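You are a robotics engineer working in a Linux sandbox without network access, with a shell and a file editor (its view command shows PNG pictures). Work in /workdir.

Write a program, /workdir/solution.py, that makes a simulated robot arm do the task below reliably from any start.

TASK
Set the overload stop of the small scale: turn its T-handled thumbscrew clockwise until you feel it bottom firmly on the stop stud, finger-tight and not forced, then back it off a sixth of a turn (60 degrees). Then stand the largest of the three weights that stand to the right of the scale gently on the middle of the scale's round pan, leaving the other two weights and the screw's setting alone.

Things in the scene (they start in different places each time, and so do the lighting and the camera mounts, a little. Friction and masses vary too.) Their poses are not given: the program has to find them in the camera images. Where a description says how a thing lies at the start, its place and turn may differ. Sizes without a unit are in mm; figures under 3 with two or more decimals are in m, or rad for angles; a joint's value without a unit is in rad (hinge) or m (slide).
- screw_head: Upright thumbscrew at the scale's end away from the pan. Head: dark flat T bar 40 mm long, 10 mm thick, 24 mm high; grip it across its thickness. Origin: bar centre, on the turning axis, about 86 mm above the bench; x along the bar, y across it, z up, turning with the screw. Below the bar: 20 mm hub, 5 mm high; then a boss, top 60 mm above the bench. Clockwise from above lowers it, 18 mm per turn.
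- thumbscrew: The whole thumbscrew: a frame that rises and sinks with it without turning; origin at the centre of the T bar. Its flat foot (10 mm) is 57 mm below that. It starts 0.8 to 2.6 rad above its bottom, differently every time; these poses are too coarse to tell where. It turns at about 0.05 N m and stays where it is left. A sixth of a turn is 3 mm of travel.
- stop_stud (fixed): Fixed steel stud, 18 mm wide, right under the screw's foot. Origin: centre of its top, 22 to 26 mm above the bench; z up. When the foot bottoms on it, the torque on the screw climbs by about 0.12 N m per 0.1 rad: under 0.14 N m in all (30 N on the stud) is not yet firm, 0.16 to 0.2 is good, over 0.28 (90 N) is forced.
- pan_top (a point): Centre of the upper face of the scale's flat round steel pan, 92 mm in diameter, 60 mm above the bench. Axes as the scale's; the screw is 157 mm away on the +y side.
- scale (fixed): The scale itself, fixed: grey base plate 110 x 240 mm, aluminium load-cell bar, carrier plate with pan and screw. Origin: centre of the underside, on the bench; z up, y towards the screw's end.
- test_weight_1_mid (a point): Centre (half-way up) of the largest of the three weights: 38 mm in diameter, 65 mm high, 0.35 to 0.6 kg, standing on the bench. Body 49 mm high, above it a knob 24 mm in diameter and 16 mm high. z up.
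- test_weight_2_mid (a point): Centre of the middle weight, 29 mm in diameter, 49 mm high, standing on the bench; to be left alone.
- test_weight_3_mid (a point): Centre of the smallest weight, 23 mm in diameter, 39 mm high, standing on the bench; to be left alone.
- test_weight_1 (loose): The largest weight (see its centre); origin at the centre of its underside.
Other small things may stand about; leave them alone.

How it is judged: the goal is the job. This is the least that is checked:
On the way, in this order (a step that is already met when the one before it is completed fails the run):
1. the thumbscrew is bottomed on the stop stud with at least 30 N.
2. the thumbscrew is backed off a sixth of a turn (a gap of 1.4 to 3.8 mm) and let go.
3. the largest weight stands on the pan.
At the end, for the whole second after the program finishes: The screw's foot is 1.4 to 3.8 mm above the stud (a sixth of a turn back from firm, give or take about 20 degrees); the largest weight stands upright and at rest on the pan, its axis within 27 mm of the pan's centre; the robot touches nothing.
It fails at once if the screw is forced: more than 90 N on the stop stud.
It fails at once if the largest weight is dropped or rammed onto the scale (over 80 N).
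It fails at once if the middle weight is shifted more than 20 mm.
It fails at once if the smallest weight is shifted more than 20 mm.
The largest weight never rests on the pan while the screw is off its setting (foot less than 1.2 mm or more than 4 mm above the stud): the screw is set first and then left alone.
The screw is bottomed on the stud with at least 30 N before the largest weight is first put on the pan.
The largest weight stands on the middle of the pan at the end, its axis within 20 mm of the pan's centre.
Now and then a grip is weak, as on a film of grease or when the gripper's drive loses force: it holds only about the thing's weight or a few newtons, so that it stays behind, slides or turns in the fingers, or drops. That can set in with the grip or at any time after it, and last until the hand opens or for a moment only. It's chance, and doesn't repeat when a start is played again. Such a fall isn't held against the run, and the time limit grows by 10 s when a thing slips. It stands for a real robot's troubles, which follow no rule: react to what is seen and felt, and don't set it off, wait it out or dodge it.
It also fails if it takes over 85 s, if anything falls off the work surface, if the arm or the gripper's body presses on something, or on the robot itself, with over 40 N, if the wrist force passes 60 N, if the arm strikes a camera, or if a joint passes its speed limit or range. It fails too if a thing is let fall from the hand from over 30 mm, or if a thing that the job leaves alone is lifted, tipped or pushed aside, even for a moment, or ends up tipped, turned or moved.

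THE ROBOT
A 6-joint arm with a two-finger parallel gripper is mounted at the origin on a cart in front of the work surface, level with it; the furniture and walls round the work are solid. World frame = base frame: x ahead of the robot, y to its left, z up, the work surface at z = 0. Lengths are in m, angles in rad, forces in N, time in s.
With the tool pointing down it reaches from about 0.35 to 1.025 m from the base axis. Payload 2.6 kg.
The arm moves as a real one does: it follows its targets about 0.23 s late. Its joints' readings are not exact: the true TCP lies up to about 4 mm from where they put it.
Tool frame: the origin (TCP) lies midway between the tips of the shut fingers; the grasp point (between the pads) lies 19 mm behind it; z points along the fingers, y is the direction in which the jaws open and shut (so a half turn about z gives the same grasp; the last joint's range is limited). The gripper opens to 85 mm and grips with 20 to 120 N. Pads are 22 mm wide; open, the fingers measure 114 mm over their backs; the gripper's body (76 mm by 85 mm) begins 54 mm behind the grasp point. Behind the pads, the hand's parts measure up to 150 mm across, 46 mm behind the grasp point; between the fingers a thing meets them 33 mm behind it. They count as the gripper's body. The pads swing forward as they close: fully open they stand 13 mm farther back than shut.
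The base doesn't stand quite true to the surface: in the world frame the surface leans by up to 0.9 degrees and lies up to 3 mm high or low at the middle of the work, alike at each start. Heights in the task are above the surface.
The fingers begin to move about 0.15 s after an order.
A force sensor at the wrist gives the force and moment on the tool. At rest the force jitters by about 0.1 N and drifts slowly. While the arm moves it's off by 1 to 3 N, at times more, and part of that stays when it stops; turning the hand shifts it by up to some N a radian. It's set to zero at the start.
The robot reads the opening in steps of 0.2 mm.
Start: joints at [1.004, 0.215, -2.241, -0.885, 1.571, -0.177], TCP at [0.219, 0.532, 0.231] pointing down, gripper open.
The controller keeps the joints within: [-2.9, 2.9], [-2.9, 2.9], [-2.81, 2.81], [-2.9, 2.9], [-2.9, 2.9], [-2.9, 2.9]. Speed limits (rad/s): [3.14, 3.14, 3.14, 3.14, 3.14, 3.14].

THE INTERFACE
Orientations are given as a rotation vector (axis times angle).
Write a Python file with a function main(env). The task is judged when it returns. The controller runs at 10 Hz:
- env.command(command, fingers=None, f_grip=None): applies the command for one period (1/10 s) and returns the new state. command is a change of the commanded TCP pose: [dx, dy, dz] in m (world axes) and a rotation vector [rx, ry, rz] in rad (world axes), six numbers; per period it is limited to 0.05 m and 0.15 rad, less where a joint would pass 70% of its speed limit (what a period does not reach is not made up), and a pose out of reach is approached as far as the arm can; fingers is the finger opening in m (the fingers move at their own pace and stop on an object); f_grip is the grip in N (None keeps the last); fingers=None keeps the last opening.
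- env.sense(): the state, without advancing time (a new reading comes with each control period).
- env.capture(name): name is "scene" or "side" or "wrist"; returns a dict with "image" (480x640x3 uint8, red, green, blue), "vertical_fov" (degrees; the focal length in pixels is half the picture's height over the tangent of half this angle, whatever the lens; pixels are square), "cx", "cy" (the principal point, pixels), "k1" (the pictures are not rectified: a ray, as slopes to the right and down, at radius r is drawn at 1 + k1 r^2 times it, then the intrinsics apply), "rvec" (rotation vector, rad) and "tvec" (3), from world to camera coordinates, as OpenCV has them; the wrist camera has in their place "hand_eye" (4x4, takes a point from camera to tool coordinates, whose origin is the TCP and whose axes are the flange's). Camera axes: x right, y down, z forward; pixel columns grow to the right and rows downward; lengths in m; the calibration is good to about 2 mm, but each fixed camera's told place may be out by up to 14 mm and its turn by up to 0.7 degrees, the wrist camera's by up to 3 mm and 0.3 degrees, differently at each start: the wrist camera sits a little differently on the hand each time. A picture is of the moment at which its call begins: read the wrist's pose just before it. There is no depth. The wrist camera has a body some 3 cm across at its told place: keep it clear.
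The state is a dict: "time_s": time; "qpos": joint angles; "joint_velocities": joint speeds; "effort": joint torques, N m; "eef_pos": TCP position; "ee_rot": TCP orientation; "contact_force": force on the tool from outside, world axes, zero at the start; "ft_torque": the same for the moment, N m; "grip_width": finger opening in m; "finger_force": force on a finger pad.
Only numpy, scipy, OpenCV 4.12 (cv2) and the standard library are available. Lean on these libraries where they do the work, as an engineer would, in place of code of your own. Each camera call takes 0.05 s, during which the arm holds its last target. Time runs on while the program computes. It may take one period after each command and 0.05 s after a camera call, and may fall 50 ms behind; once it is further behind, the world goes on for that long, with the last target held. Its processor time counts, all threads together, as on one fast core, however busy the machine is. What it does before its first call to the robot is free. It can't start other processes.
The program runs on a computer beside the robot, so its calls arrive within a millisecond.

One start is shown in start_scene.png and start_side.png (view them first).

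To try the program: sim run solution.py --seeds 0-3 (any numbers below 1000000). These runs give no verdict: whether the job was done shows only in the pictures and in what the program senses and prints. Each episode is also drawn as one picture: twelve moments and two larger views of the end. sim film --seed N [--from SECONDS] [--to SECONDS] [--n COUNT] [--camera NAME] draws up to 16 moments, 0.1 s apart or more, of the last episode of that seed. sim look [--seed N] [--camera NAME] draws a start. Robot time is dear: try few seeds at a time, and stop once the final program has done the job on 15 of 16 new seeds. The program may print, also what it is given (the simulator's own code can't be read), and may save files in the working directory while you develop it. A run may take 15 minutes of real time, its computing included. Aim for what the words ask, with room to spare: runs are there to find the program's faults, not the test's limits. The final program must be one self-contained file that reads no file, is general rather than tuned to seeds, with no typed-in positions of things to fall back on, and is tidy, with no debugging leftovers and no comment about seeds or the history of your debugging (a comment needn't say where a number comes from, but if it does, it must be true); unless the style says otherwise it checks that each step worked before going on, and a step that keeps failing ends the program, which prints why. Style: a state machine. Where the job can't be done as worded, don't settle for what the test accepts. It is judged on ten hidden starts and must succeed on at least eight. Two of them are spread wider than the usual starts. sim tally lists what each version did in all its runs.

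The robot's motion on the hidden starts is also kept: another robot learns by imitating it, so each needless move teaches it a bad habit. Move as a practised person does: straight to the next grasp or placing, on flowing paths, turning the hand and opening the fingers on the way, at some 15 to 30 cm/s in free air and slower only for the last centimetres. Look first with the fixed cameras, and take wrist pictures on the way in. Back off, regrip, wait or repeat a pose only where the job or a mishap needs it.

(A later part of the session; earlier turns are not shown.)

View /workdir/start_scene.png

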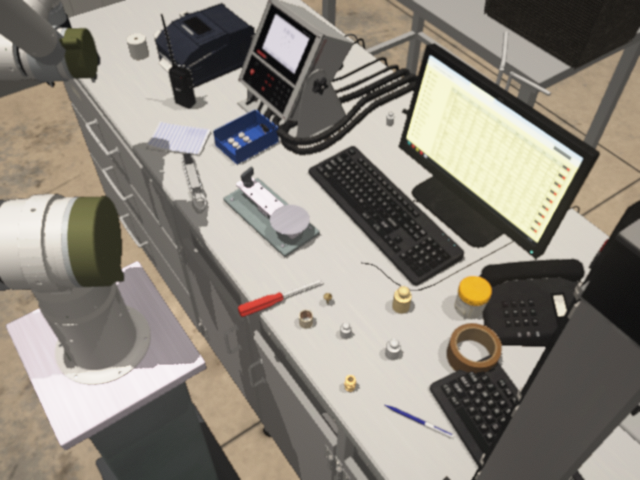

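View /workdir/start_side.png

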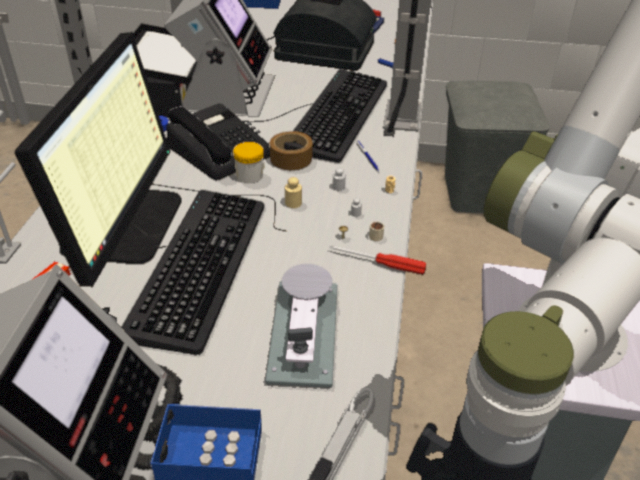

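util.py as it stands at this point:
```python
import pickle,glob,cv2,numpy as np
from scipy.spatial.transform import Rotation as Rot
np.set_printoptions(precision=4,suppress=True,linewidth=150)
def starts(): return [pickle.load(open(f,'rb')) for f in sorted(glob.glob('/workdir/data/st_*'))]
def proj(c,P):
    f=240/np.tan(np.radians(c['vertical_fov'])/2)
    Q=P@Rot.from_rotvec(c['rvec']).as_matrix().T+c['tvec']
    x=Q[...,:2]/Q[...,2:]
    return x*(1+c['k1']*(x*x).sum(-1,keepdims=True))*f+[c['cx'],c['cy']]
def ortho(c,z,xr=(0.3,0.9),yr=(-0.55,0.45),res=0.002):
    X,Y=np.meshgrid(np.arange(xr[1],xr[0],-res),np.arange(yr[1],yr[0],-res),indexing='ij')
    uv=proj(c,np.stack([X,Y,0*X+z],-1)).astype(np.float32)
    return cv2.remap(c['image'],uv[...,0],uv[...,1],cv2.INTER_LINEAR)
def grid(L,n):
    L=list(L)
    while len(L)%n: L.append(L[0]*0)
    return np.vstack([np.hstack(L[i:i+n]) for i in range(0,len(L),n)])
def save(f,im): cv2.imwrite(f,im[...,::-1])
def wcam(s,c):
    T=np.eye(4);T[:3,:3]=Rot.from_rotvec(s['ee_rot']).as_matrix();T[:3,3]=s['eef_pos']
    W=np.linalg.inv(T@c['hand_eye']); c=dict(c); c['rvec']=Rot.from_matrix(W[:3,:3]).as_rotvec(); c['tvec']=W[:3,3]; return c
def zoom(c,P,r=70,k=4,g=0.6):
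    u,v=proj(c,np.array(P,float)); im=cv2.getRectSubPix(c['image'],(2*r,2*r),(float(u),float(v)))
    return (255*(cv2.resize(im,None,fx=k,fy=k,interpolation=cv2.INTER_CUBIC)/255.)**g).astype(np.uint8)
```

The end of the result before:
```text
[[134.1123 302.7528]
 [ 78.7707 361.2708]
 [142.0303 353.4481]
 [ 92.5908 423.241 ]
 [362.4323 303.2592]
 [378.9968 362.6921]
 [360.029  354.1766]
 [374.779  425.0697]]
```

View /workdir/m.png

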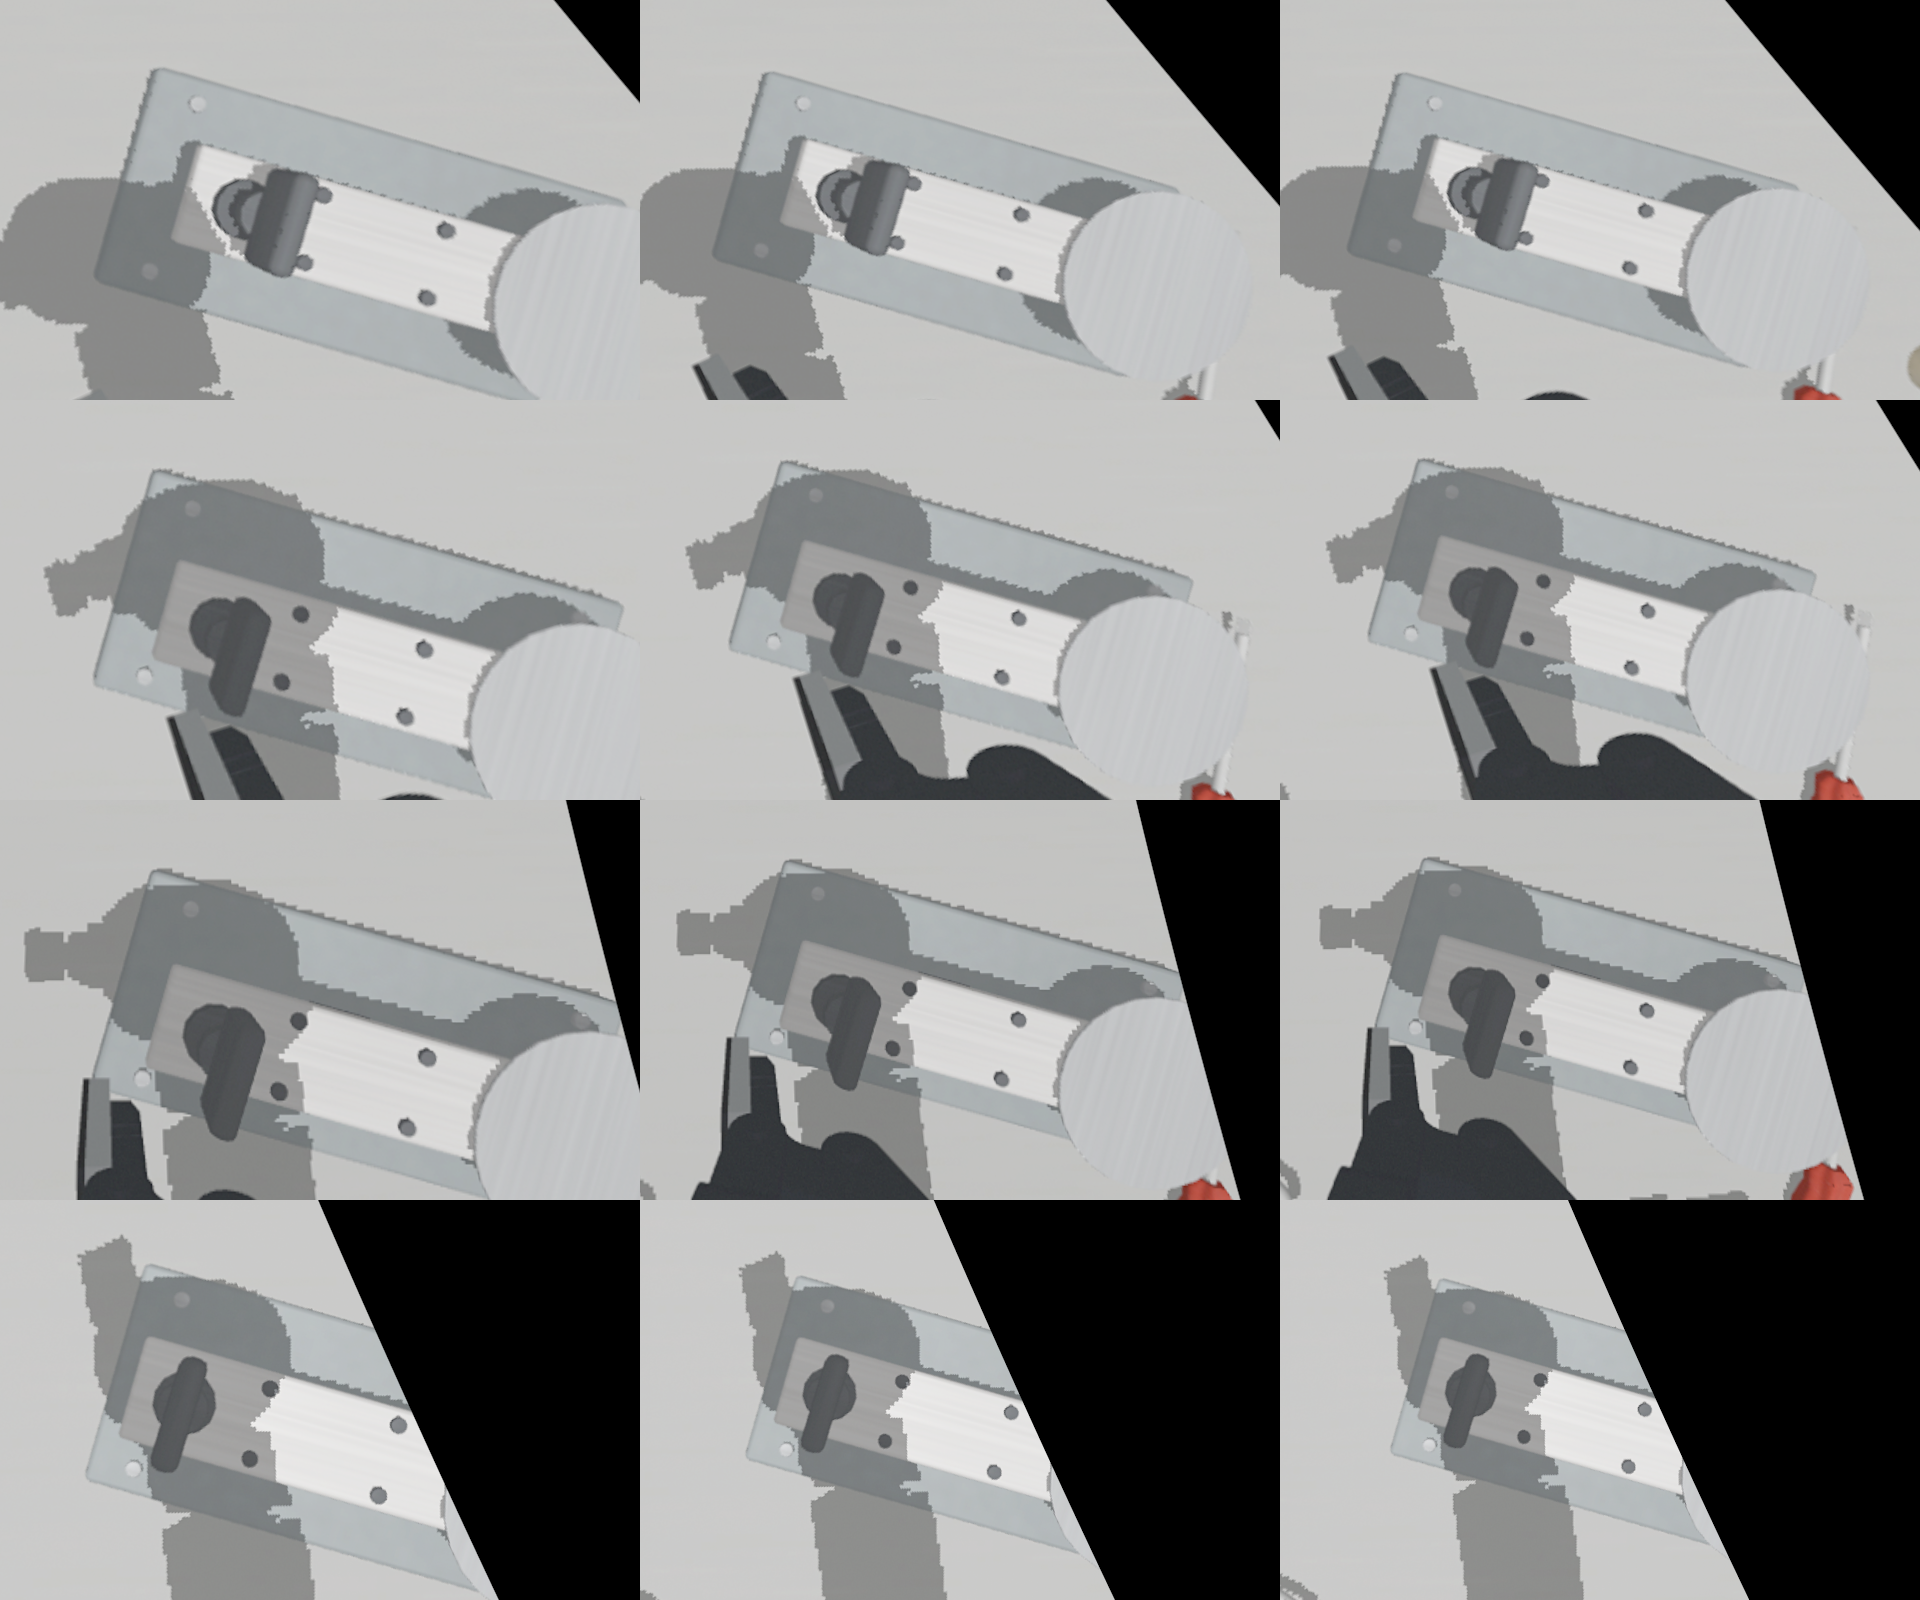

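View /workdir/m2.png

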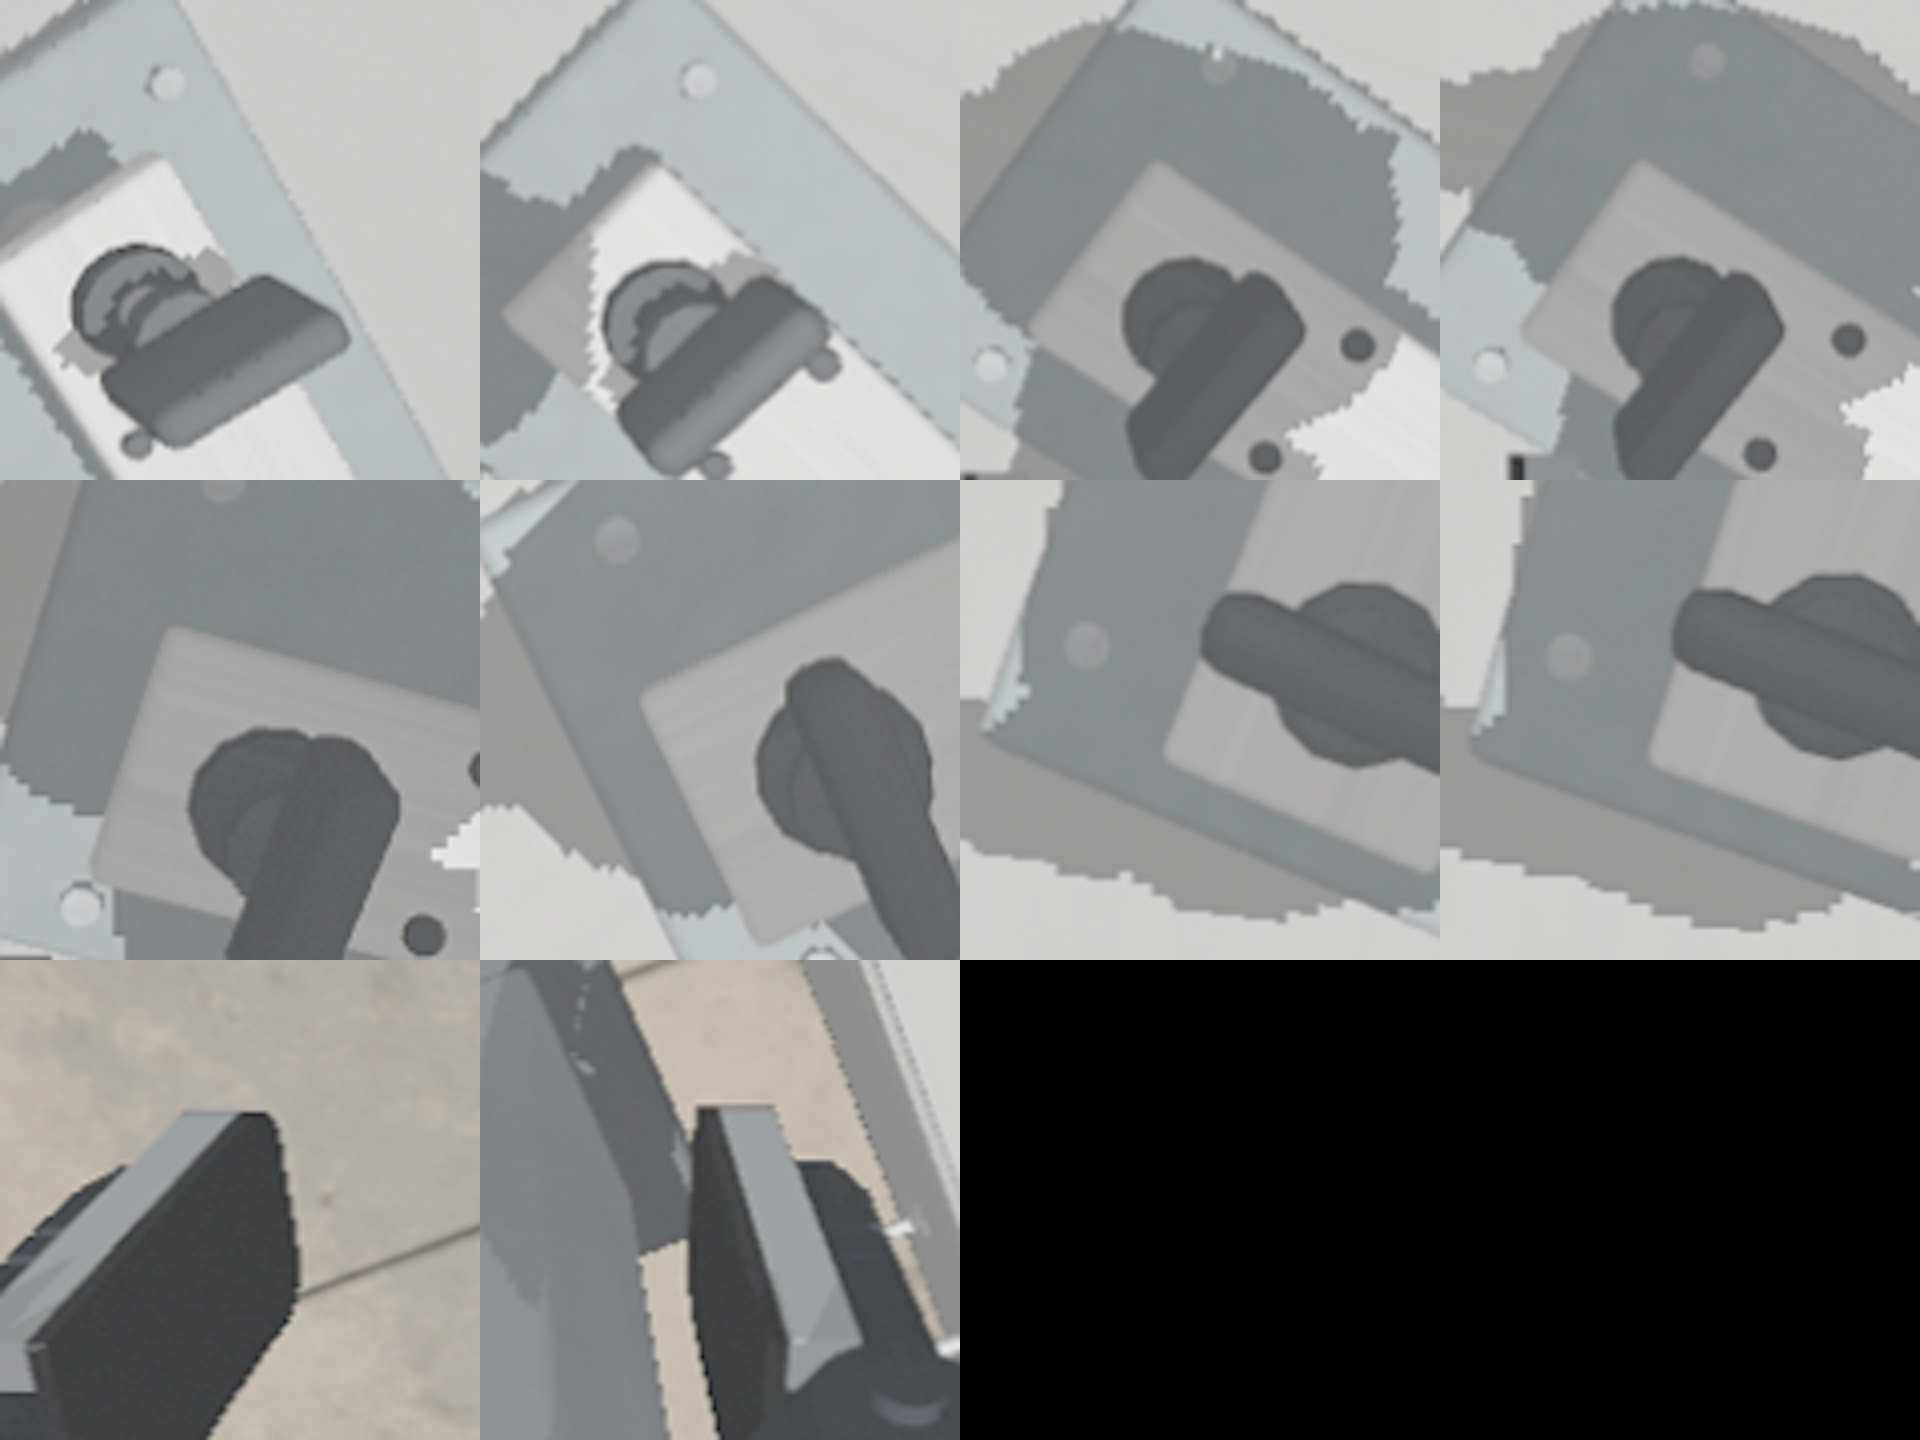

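```bash
cd /workdir; cat > vis.py <<'E'
import cv2
import numpy as np
from scipy.optimize import least_squares
from scipy.spatial.transform import Rotation

def unit(v):
    return v / (np.linalg.norm(v, axis=-1, keepdims=True) + 1e-12)

def pose(position, rotvec):
    T = np.eye(4)
    T[:3, :3] = cv2.Rodrigues(np.asarray(rotvec, float))[0]
    T[:3, 3] = position
    return T

def transform(T, points):
    return points @ T[:3, :3].T + T[:3, 3]

def lookup(image, pixels):
    pixels = pixels.astype(np.float32)
    return cv2.remap(image, pixels[..., 0], pixels[..., 1], cv2.INTER_LINEAR, borderMode=cv2.BORDER_REPLICATE)

def cylinder(radius, z0, z1, x=0.0, y=0.0):
    a = np.linspace(0, 2 * np.pi, 28, endpoint=False)
    return np.vstack([np.c_[x + radius * np.cos(a), y + radius * np.sin(a), np.full(len(a), z)] for z in (z0, z1)])

def box(xs, ys, zs, rounding=0.0):
    corners = np.array([[x, y, z] for x in xs for y in ys for z in zs])
    if not rounding:
        return corners
    signs = np.sign(corners - corners.mean(0))
    octant = unit(np.array([[i, j, k] for i in (0, 1) for j in (0, 1) for k in (0, 1)][1:], float))
    return (corners[:, None] + rounding * signs[:, None] * (octant - 1)).reshape(-1, 3)

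class View:
    def __init__(self, shot, camera_pose=None):
        self.image = shot["image"]
        self.focal = self.image.shape[0] / 2 / np.tan(np.radians(shot["vertical_fov"]) / 2)
        self.centre = np.array([shot["cx"], shot["cy"]])
        self.k1 = shot["k1"]
        self.to_camera = pose(shot["tvec"], shot["rvec"]) if camera_pose is None else np.linalg.inv(camera_pose)
        self.light = np.log(cv2.cvtColor(self.image, cv2.COLOR_RGB2GRAY).astype(np.float32) + 12)
    def project(self, points):
        q = transform(self.to_camera, points)
        ray = q[..., :2] / np.maximum(q[..., 2:], 0.01)
        r2 = np.minimum((ray * ray).sum(-1, keepdims=True), 2.0)
        return self.centre + self.focal * ray * (1 + self.k1 * r2)

def outline(view, parts, spacing):
    """parts: (vertices, polarity), nearest first. returns part idx, (i,j,t), normals"""
    out=[];cover=[]
    for k,(V,pol) in enumerate(parts):
        uv=view.project(V)
        h=cv2.convexHull(uv.astype(np.float32),returnPoints=False)[:,0]
        a,b=h,np.roll(h,-1)
        d=uv[b]-uv[a];L=np.linalg.norm(d,axis=1);n=unit(np.c_[d[:,1],-d[:,0]])
        cover.append((uv[a],n))
        cum=np.r_[0,np.cumsum(L)];s=np.arange(spacing/2,cum[-1],spacing)
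        e=np.searchsorted(cum,s)-1;t=(s-cum[e])/L[e]
        px=uv[a[e]]+t[:,None]*d[e]
        ok=(px>6).all(1)&(px<[634,474]).all(1)
        out.append([k,a[e],b[e],t,n[e],px,ok])
    return out,cover
def inside(c,px,m): return (((px[:,None]-c[0])*c[1]).sum(-1)<m).all(1)
def edges(ch,px,n,pol,r):
    s=np.arange(-r-1,r+1.01,0.5)
    p=lookup(ch,px[:,None]+s[:,None]*n[:,None]); g=(p[:,4:]-p[:,:-4]); s=s[2:-2]
    g=np.abs(g) if pol==0 else g*pol
    k=np.argmax(g*np.exp(-0.5*(s/r)**2),1); i=np.arange(len(k))
    w=np.maximum(g-0.5*g[i,k][:,None],0)*(np.abs(s-s[k][:,None])<2)
    return (w*s).sum(1)/(w.sum(1)+1e-9), g[i,k]
E
cat > bundle.py <<'E'
from util import *; from vis import *; import sys
d,log,pics=pickle.load(open(sorted(glob.glob('data/p1_*'))[-1],'rb'))
idx=[3,4,5,7,9,11,13,14,15,16,18,20,21]
names='x y z yaw bar tx ty hx hy hz rx ry rz basez basey carz carw carend bossr barz round panth'.split()
p0=np.array([.503,.098,0,-.28,-.28,0,0,0,0,0,0,0,0,.008,-.078,.05,.022,.022,.0135,.086,.004,.004])
sig=np.array([1,1,1,1,1,.02,.02,.005,.005,.005,.005,.005,.005]+[.01]*7+[.002,.002])
def parts(p):
    q=dict(zip(names,p));T=pose(p[:3],[q['tx'],q['ty'],0])@pose([0,0,0],[0,0,q['yaw']]);B=T@pose([0,0,q['barz']],[0,0,q['bar']-q['yaw']])
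    return [(transform(B,box((-.02,.02),(-.005,.005),(-.012,.012),q['round'])),1),(transform(B,cylinder(.01,-.017,-.012)),1),(transform(T,cylinder(q['bossr'],q['carz'],.06)),1),
     (transform(T,cylinder(.046,.06-q['panth'],.06,0,-.157)),0),(transform(T,box((-q['carw'],q['carw']),(-.157,q['carend']),(q['carz']-.001,q['carz']))),-1),
     (transform(T,box((-.055,.055),(q['basey']-.12,q['basey']+.12),(q['basez']-.001,q['basez']))),1)]
def setcam(p):
    for v,i in zip(V,idx):
        s,c,_=pics[i]; v.to_camera=np.linalg.inv(pose(s['eef_pos'],s['ee_rot'])@pose(p[7:10],[0,0,0])@c['hand_eye']@pose([0,0,0],p[10:13]))
V=[View(pics[i][1],np.eye(4)) for i in idx]
p=p0.copy()
for r in (14,10,8,6,4,3,3,2,2):
    setcam(p);P=parts(p);M=[]
    for v in V:
        o,cov=outline(v,P,4)
        for k,a,b,t,n,px,ok in o:
            for j in range(max(k,3)):
                if j!=k: ok&=~inside(cov[j],px,3)
            ok&=px[:,1]<295+0*px[:,0] if k>2 else True
            if ok.sum()==0: continue
            off,g=edges(v.light,px[ok],n[ok],P[k][1],r);m=g>.06
            M.append((v,k,a[ok][m],b[ok][m],t[ok][m],n[ok][m],(px[ok]+off[:,None]*n[ok])[m],px[ok][m]))
    def res(x):
        setcam(x);P=parts(x);R=[]
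        for v,k,a,b,t,n,tg,_ in M:
            uv=v.project(P[k][0]);R.append(((uv[a]+t[:,None]*(uv[b]-uv[a])-tg)*n).sum(1))
        return np.r_[np.concatenate(R),(x-p0)/sig*(3 if r<8 else 30)]
    s=least_squares(res,p,loss='soft_l1' if r>4 else 'cauchy',f_scale=r/4,max_nfev=10,x_scale='jac');p=s.x;print(r,np.median(np.abs(s.fun)))
print({n:round(x*1000,1) for n,x in zip(names,p.tolist())})
ims={id(v):v.image.copy() for v in V}
for v,k,a,b,t,n,tg,px in M:
    for u in px.round().astype(int): ims[id(v)][u[1],u[0]]=(255,0,0)
save('m.png',grid(list(ims.values())[::2][:6],3))
E
python3 bundle.py
```

View /workdir/m.png

```text
14 4.536923254802631
10 2.8986624235838865
8 1.852123126400818
6 1.6113367609001215
4 0.9603363240628393
3 0.4993812551739265
3 0.3965720349624501
2 0.31887026956135645
2 0.2855848490528611
{'x': 505.5, 'y': 98.1, 'z': -6.5, 'yaw': -290.0, 'bar': -234.3, 'tx': 1.5, 'ty': -19.6, 'hx': 0.3, 'hy': -0.9, 'hz': -0.0, 'rx': 9.5, 'ry': 3.4, 'rz': 12.5, 'basez': 14.1, 'basey': -82.7, 'carz': 18.7, 'carw': 34.0, 'carend': 27.1, 'bossr': 5.5, 'barz': 94.0, 'round': 2.9, 'panth': 4.0}
```

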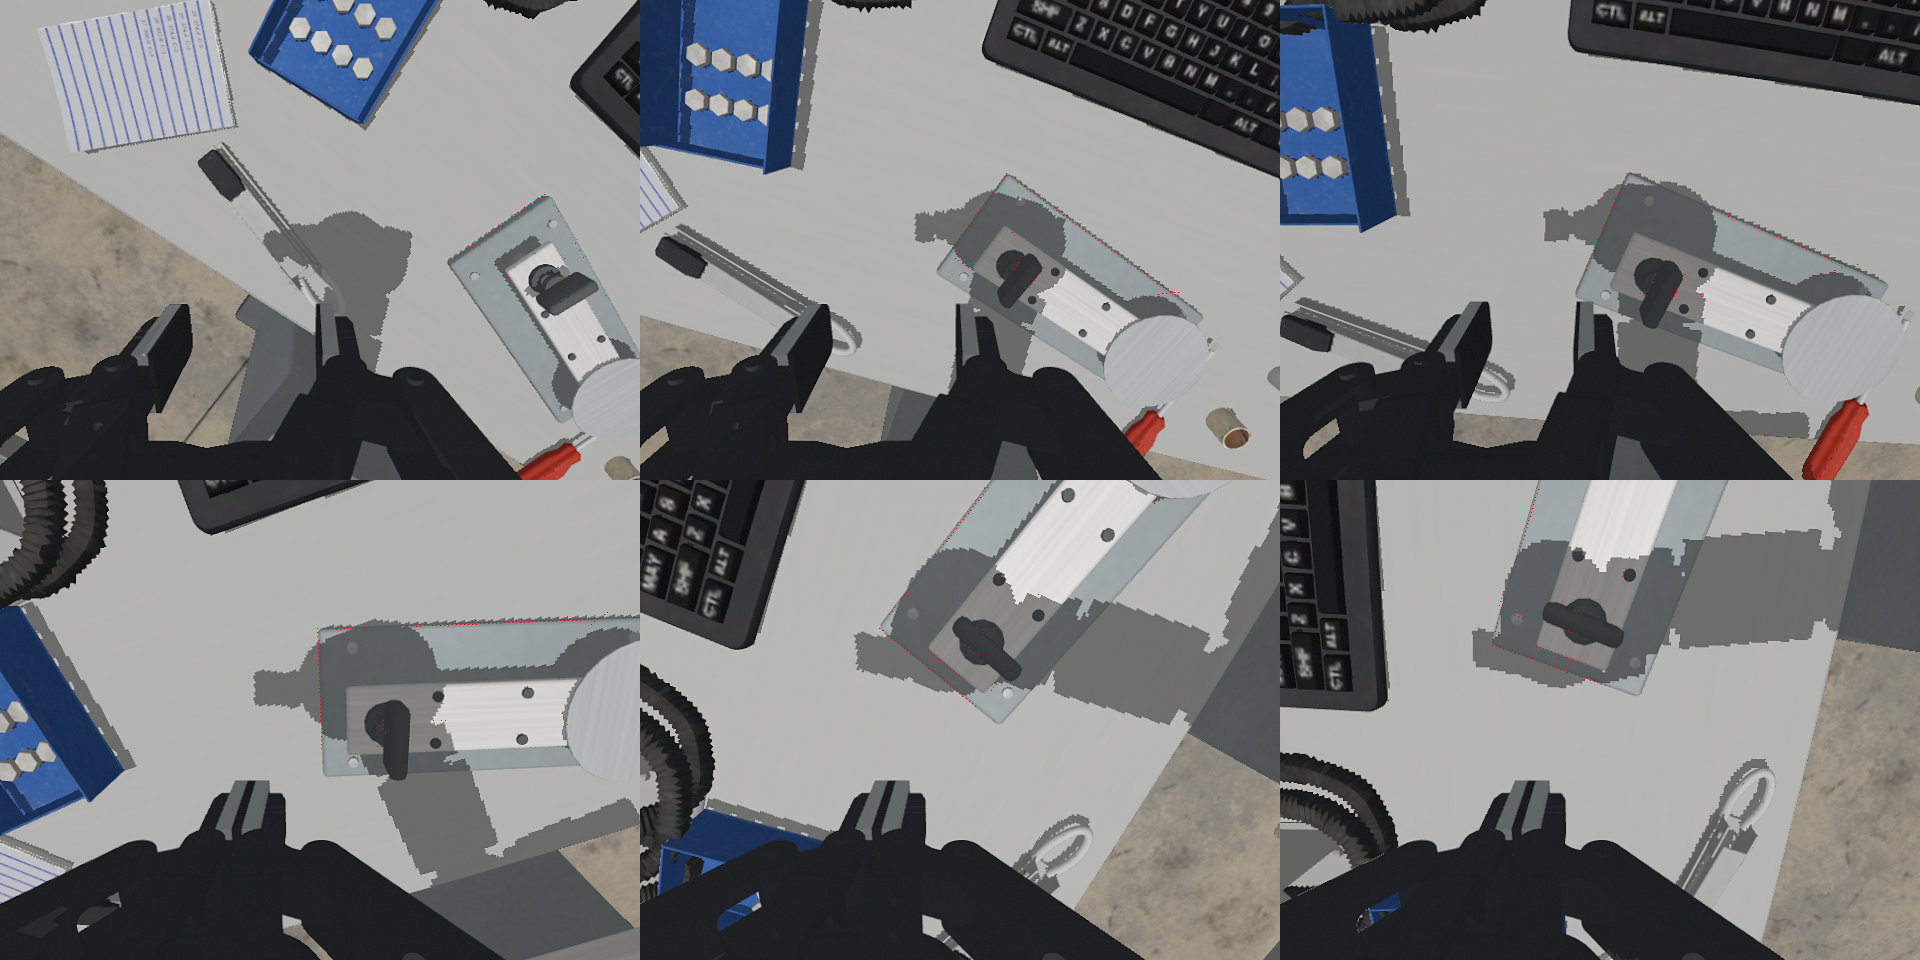

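```bash
cd /workdir; sed -i 's/\[.503,.098,0/[.482,.102,0/; s/in (14,10,8,6/in (8,8,6/; s/ims\[id(v)\]\[u\[1\],u\[0\]\]=(255,0,0)/cv2.circle(ims[id(v)],tuple(map(int,u)),1,(255,0,0),-1)/' bundle.py; python3 bundle.py
```

View /workdir/m.png

```text
8 0.5857250429090872
8 0.5150817672628313
6 0.4404775972627495
4 0.35791754582366886
3 0.3303347649184847
3 0.32857329359230814
2 0.3050054520945316
2 0.3020066454267204
{'x': 484.5, 'y': 102.9, 'z': 3.2, 'yaw': -286.0, 'bar': -306.7, 'tx': -1.7, 'ty': 0.5, 'hx': 2.4, 'hy': -0.3, 'hz': -0.1, 'rx': -4.8, 'ry': 2.2, 'rz': 8.8, 'basez': 14.5, 'basey': -81.3, 'carz': 53.0, 'carw': 21.8, 'carend': 23.3, 'bossr': 12.0, 'barz': 87.2, 'round': 3.9, 'panth': 1.1}
```

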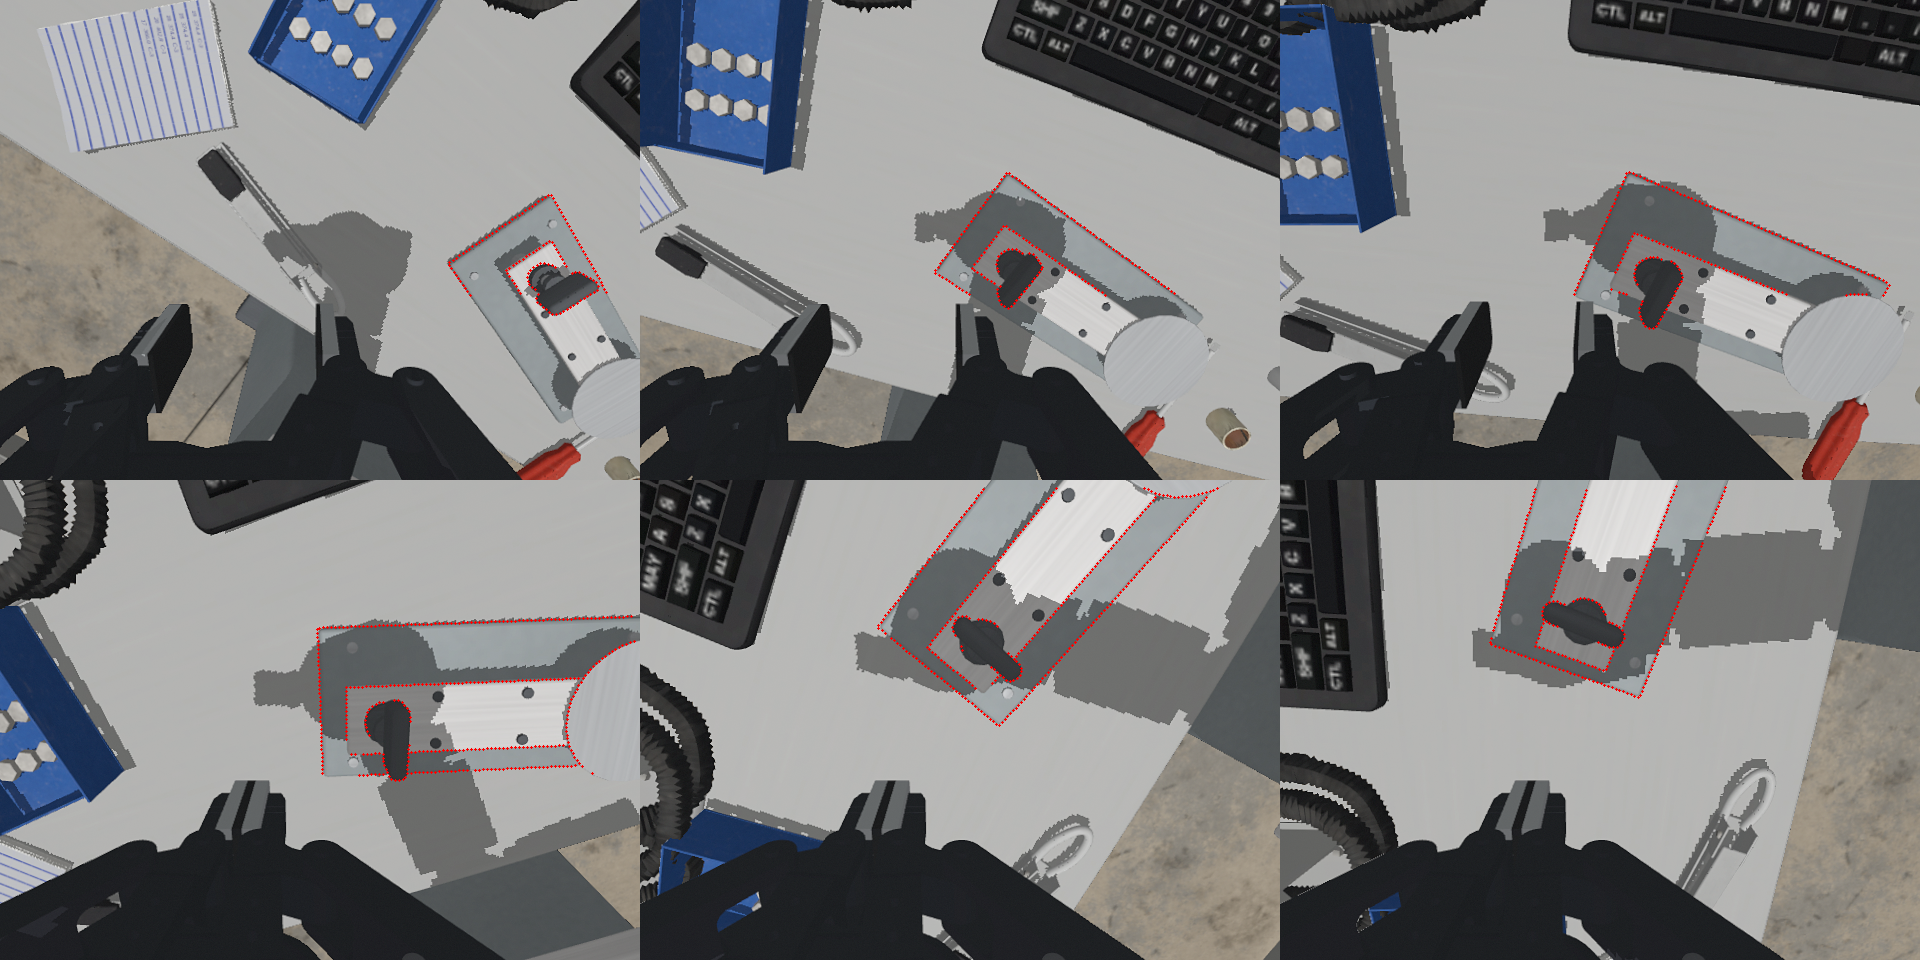

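```bash
cd /workdir; cat > fing.py <<'E'
from util import *; from vis import *
S=starts();ims=[];A=[]
for d in S:
    c=d['wrist'];v=View(c,c['hand_eye']);w=d['s']['grip_width']/2
    def parts(p): return [(box((-.011,.011),sorted((s*w,s*(w+.0075))),(-.05,-.013))+p[:3],0) for s in(-1,1)]
    p=np.array([-.002,0,0])
    for r in (12,8,4,2,2):
        P=parts(p);o,cov=outline(v,P,2);M=[]
        for k,a,b,t,n,px,ok in o:
            X=P[k][0][a]+t[:,None]*(P[k][0][b]-P[k][0][a])-p
            ok&=((X[:,2]>-.020)|((np.abs(X[:,1])<w+.001)&(X[:,2]>-.035)))
            off,g=edges(v.light,px[ok],n[ok],0,r);M.append((X[ok],n[ok],px[ok]+off[:,None]*n[ok]))
        X,n,tg=[np.concatenate(m) for m in zip(*M)]
        s=least_squares(lambda x:((v.project(X+x)-tg)*n).sum(1),p,loss='soft_l1',f_scale=r/4,x_scale=.001);p=s.x
    print(p*1000,np.median(np.abs(s.fun)).round(2));A.append(p)
    im=cv2.resize(c['image'][290:400,40:440],None,fx=2,fy=2)
    for u in v.project(X+p): cv2.circle(im,(int((u[0]-39.5)*2),int((u[1]-289.5)*2)),1,(255,0,0),-1)
    ims.append(im)
print(np.mean(A,0)*1000,np.std(A,0)*1000)
save('m.png',grid(ims[:10],2))
E
python3 fing.py
```

View /workdir/m.png

```text
[-2.9244  0.2631 -3.7267] 0.9
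[-2.5315 -2.7354 -3.2376] 1.15
[-3.5109 -0.325  -2.3184] 0.92
[-1.1784 -0.6282 -4.0225] 1.06
[ 0.7953 -0.0061 -1.5641] 1.18
[-1.0193 -0.6978 -0.4172] 1.13
[-1.4161  0.2608 -4.9845] 0.99
[-1.9646 -1.7531 -3.3107] 1.05
[-1.4937 -1.4652 -3.4532] 0.97
[-1.367   0.4794 -3.4419] 1.01
[-3.155  -2.5862 -1.5096] 0.98
[-3.854   0.1148 -1.7647] 1.19
[-0.2826 -0.8882 -4.7216] 0.99
[-1.2669  0.7734 -4.1591] 1.08
[-2.6782 -0.0685 -3.3867] 1.07
[-0.7522 -3.4188 -4.4744] 1.03
[ 0.6443 -1.2249 -4.4177] 0.91
[-2.9258 -1.2681 -4.2061] 1.1
[-2.9672 -0.2869 -4.8712] 1.08
[-1.8061 -2.2609 -2.828 ] 1.04
[-1.1818 -0.5763 -3.7986] 1.02
[-0.4534 -0.625  -3.534 ] 1.1
[-2.5923 -0.3281 -1.8186] 1.03
[-2.02   -0.4206 -5.1263] 1.05
[ 0.8322 -2.9873 -1.6434] 1.08
[-2.6045 -2.5582 -3.0633] 1.01
[-3.5602 -1.3205 -3.7666] 1.11
[-1.302   1.0627 -1.8015] 1.19
[-2.978  -0.3977 -4.4302] 1.03
[-0.0704 -2.0581 -1.4864] 1.12
[-3.2108 -0.6207 -1.7078] 0.86
[ 0.2801  1.4162 -2.9814] 1.13
[-1.7036 -0.848  -3.1867] [1.3255 1.1893 1.2277]
```

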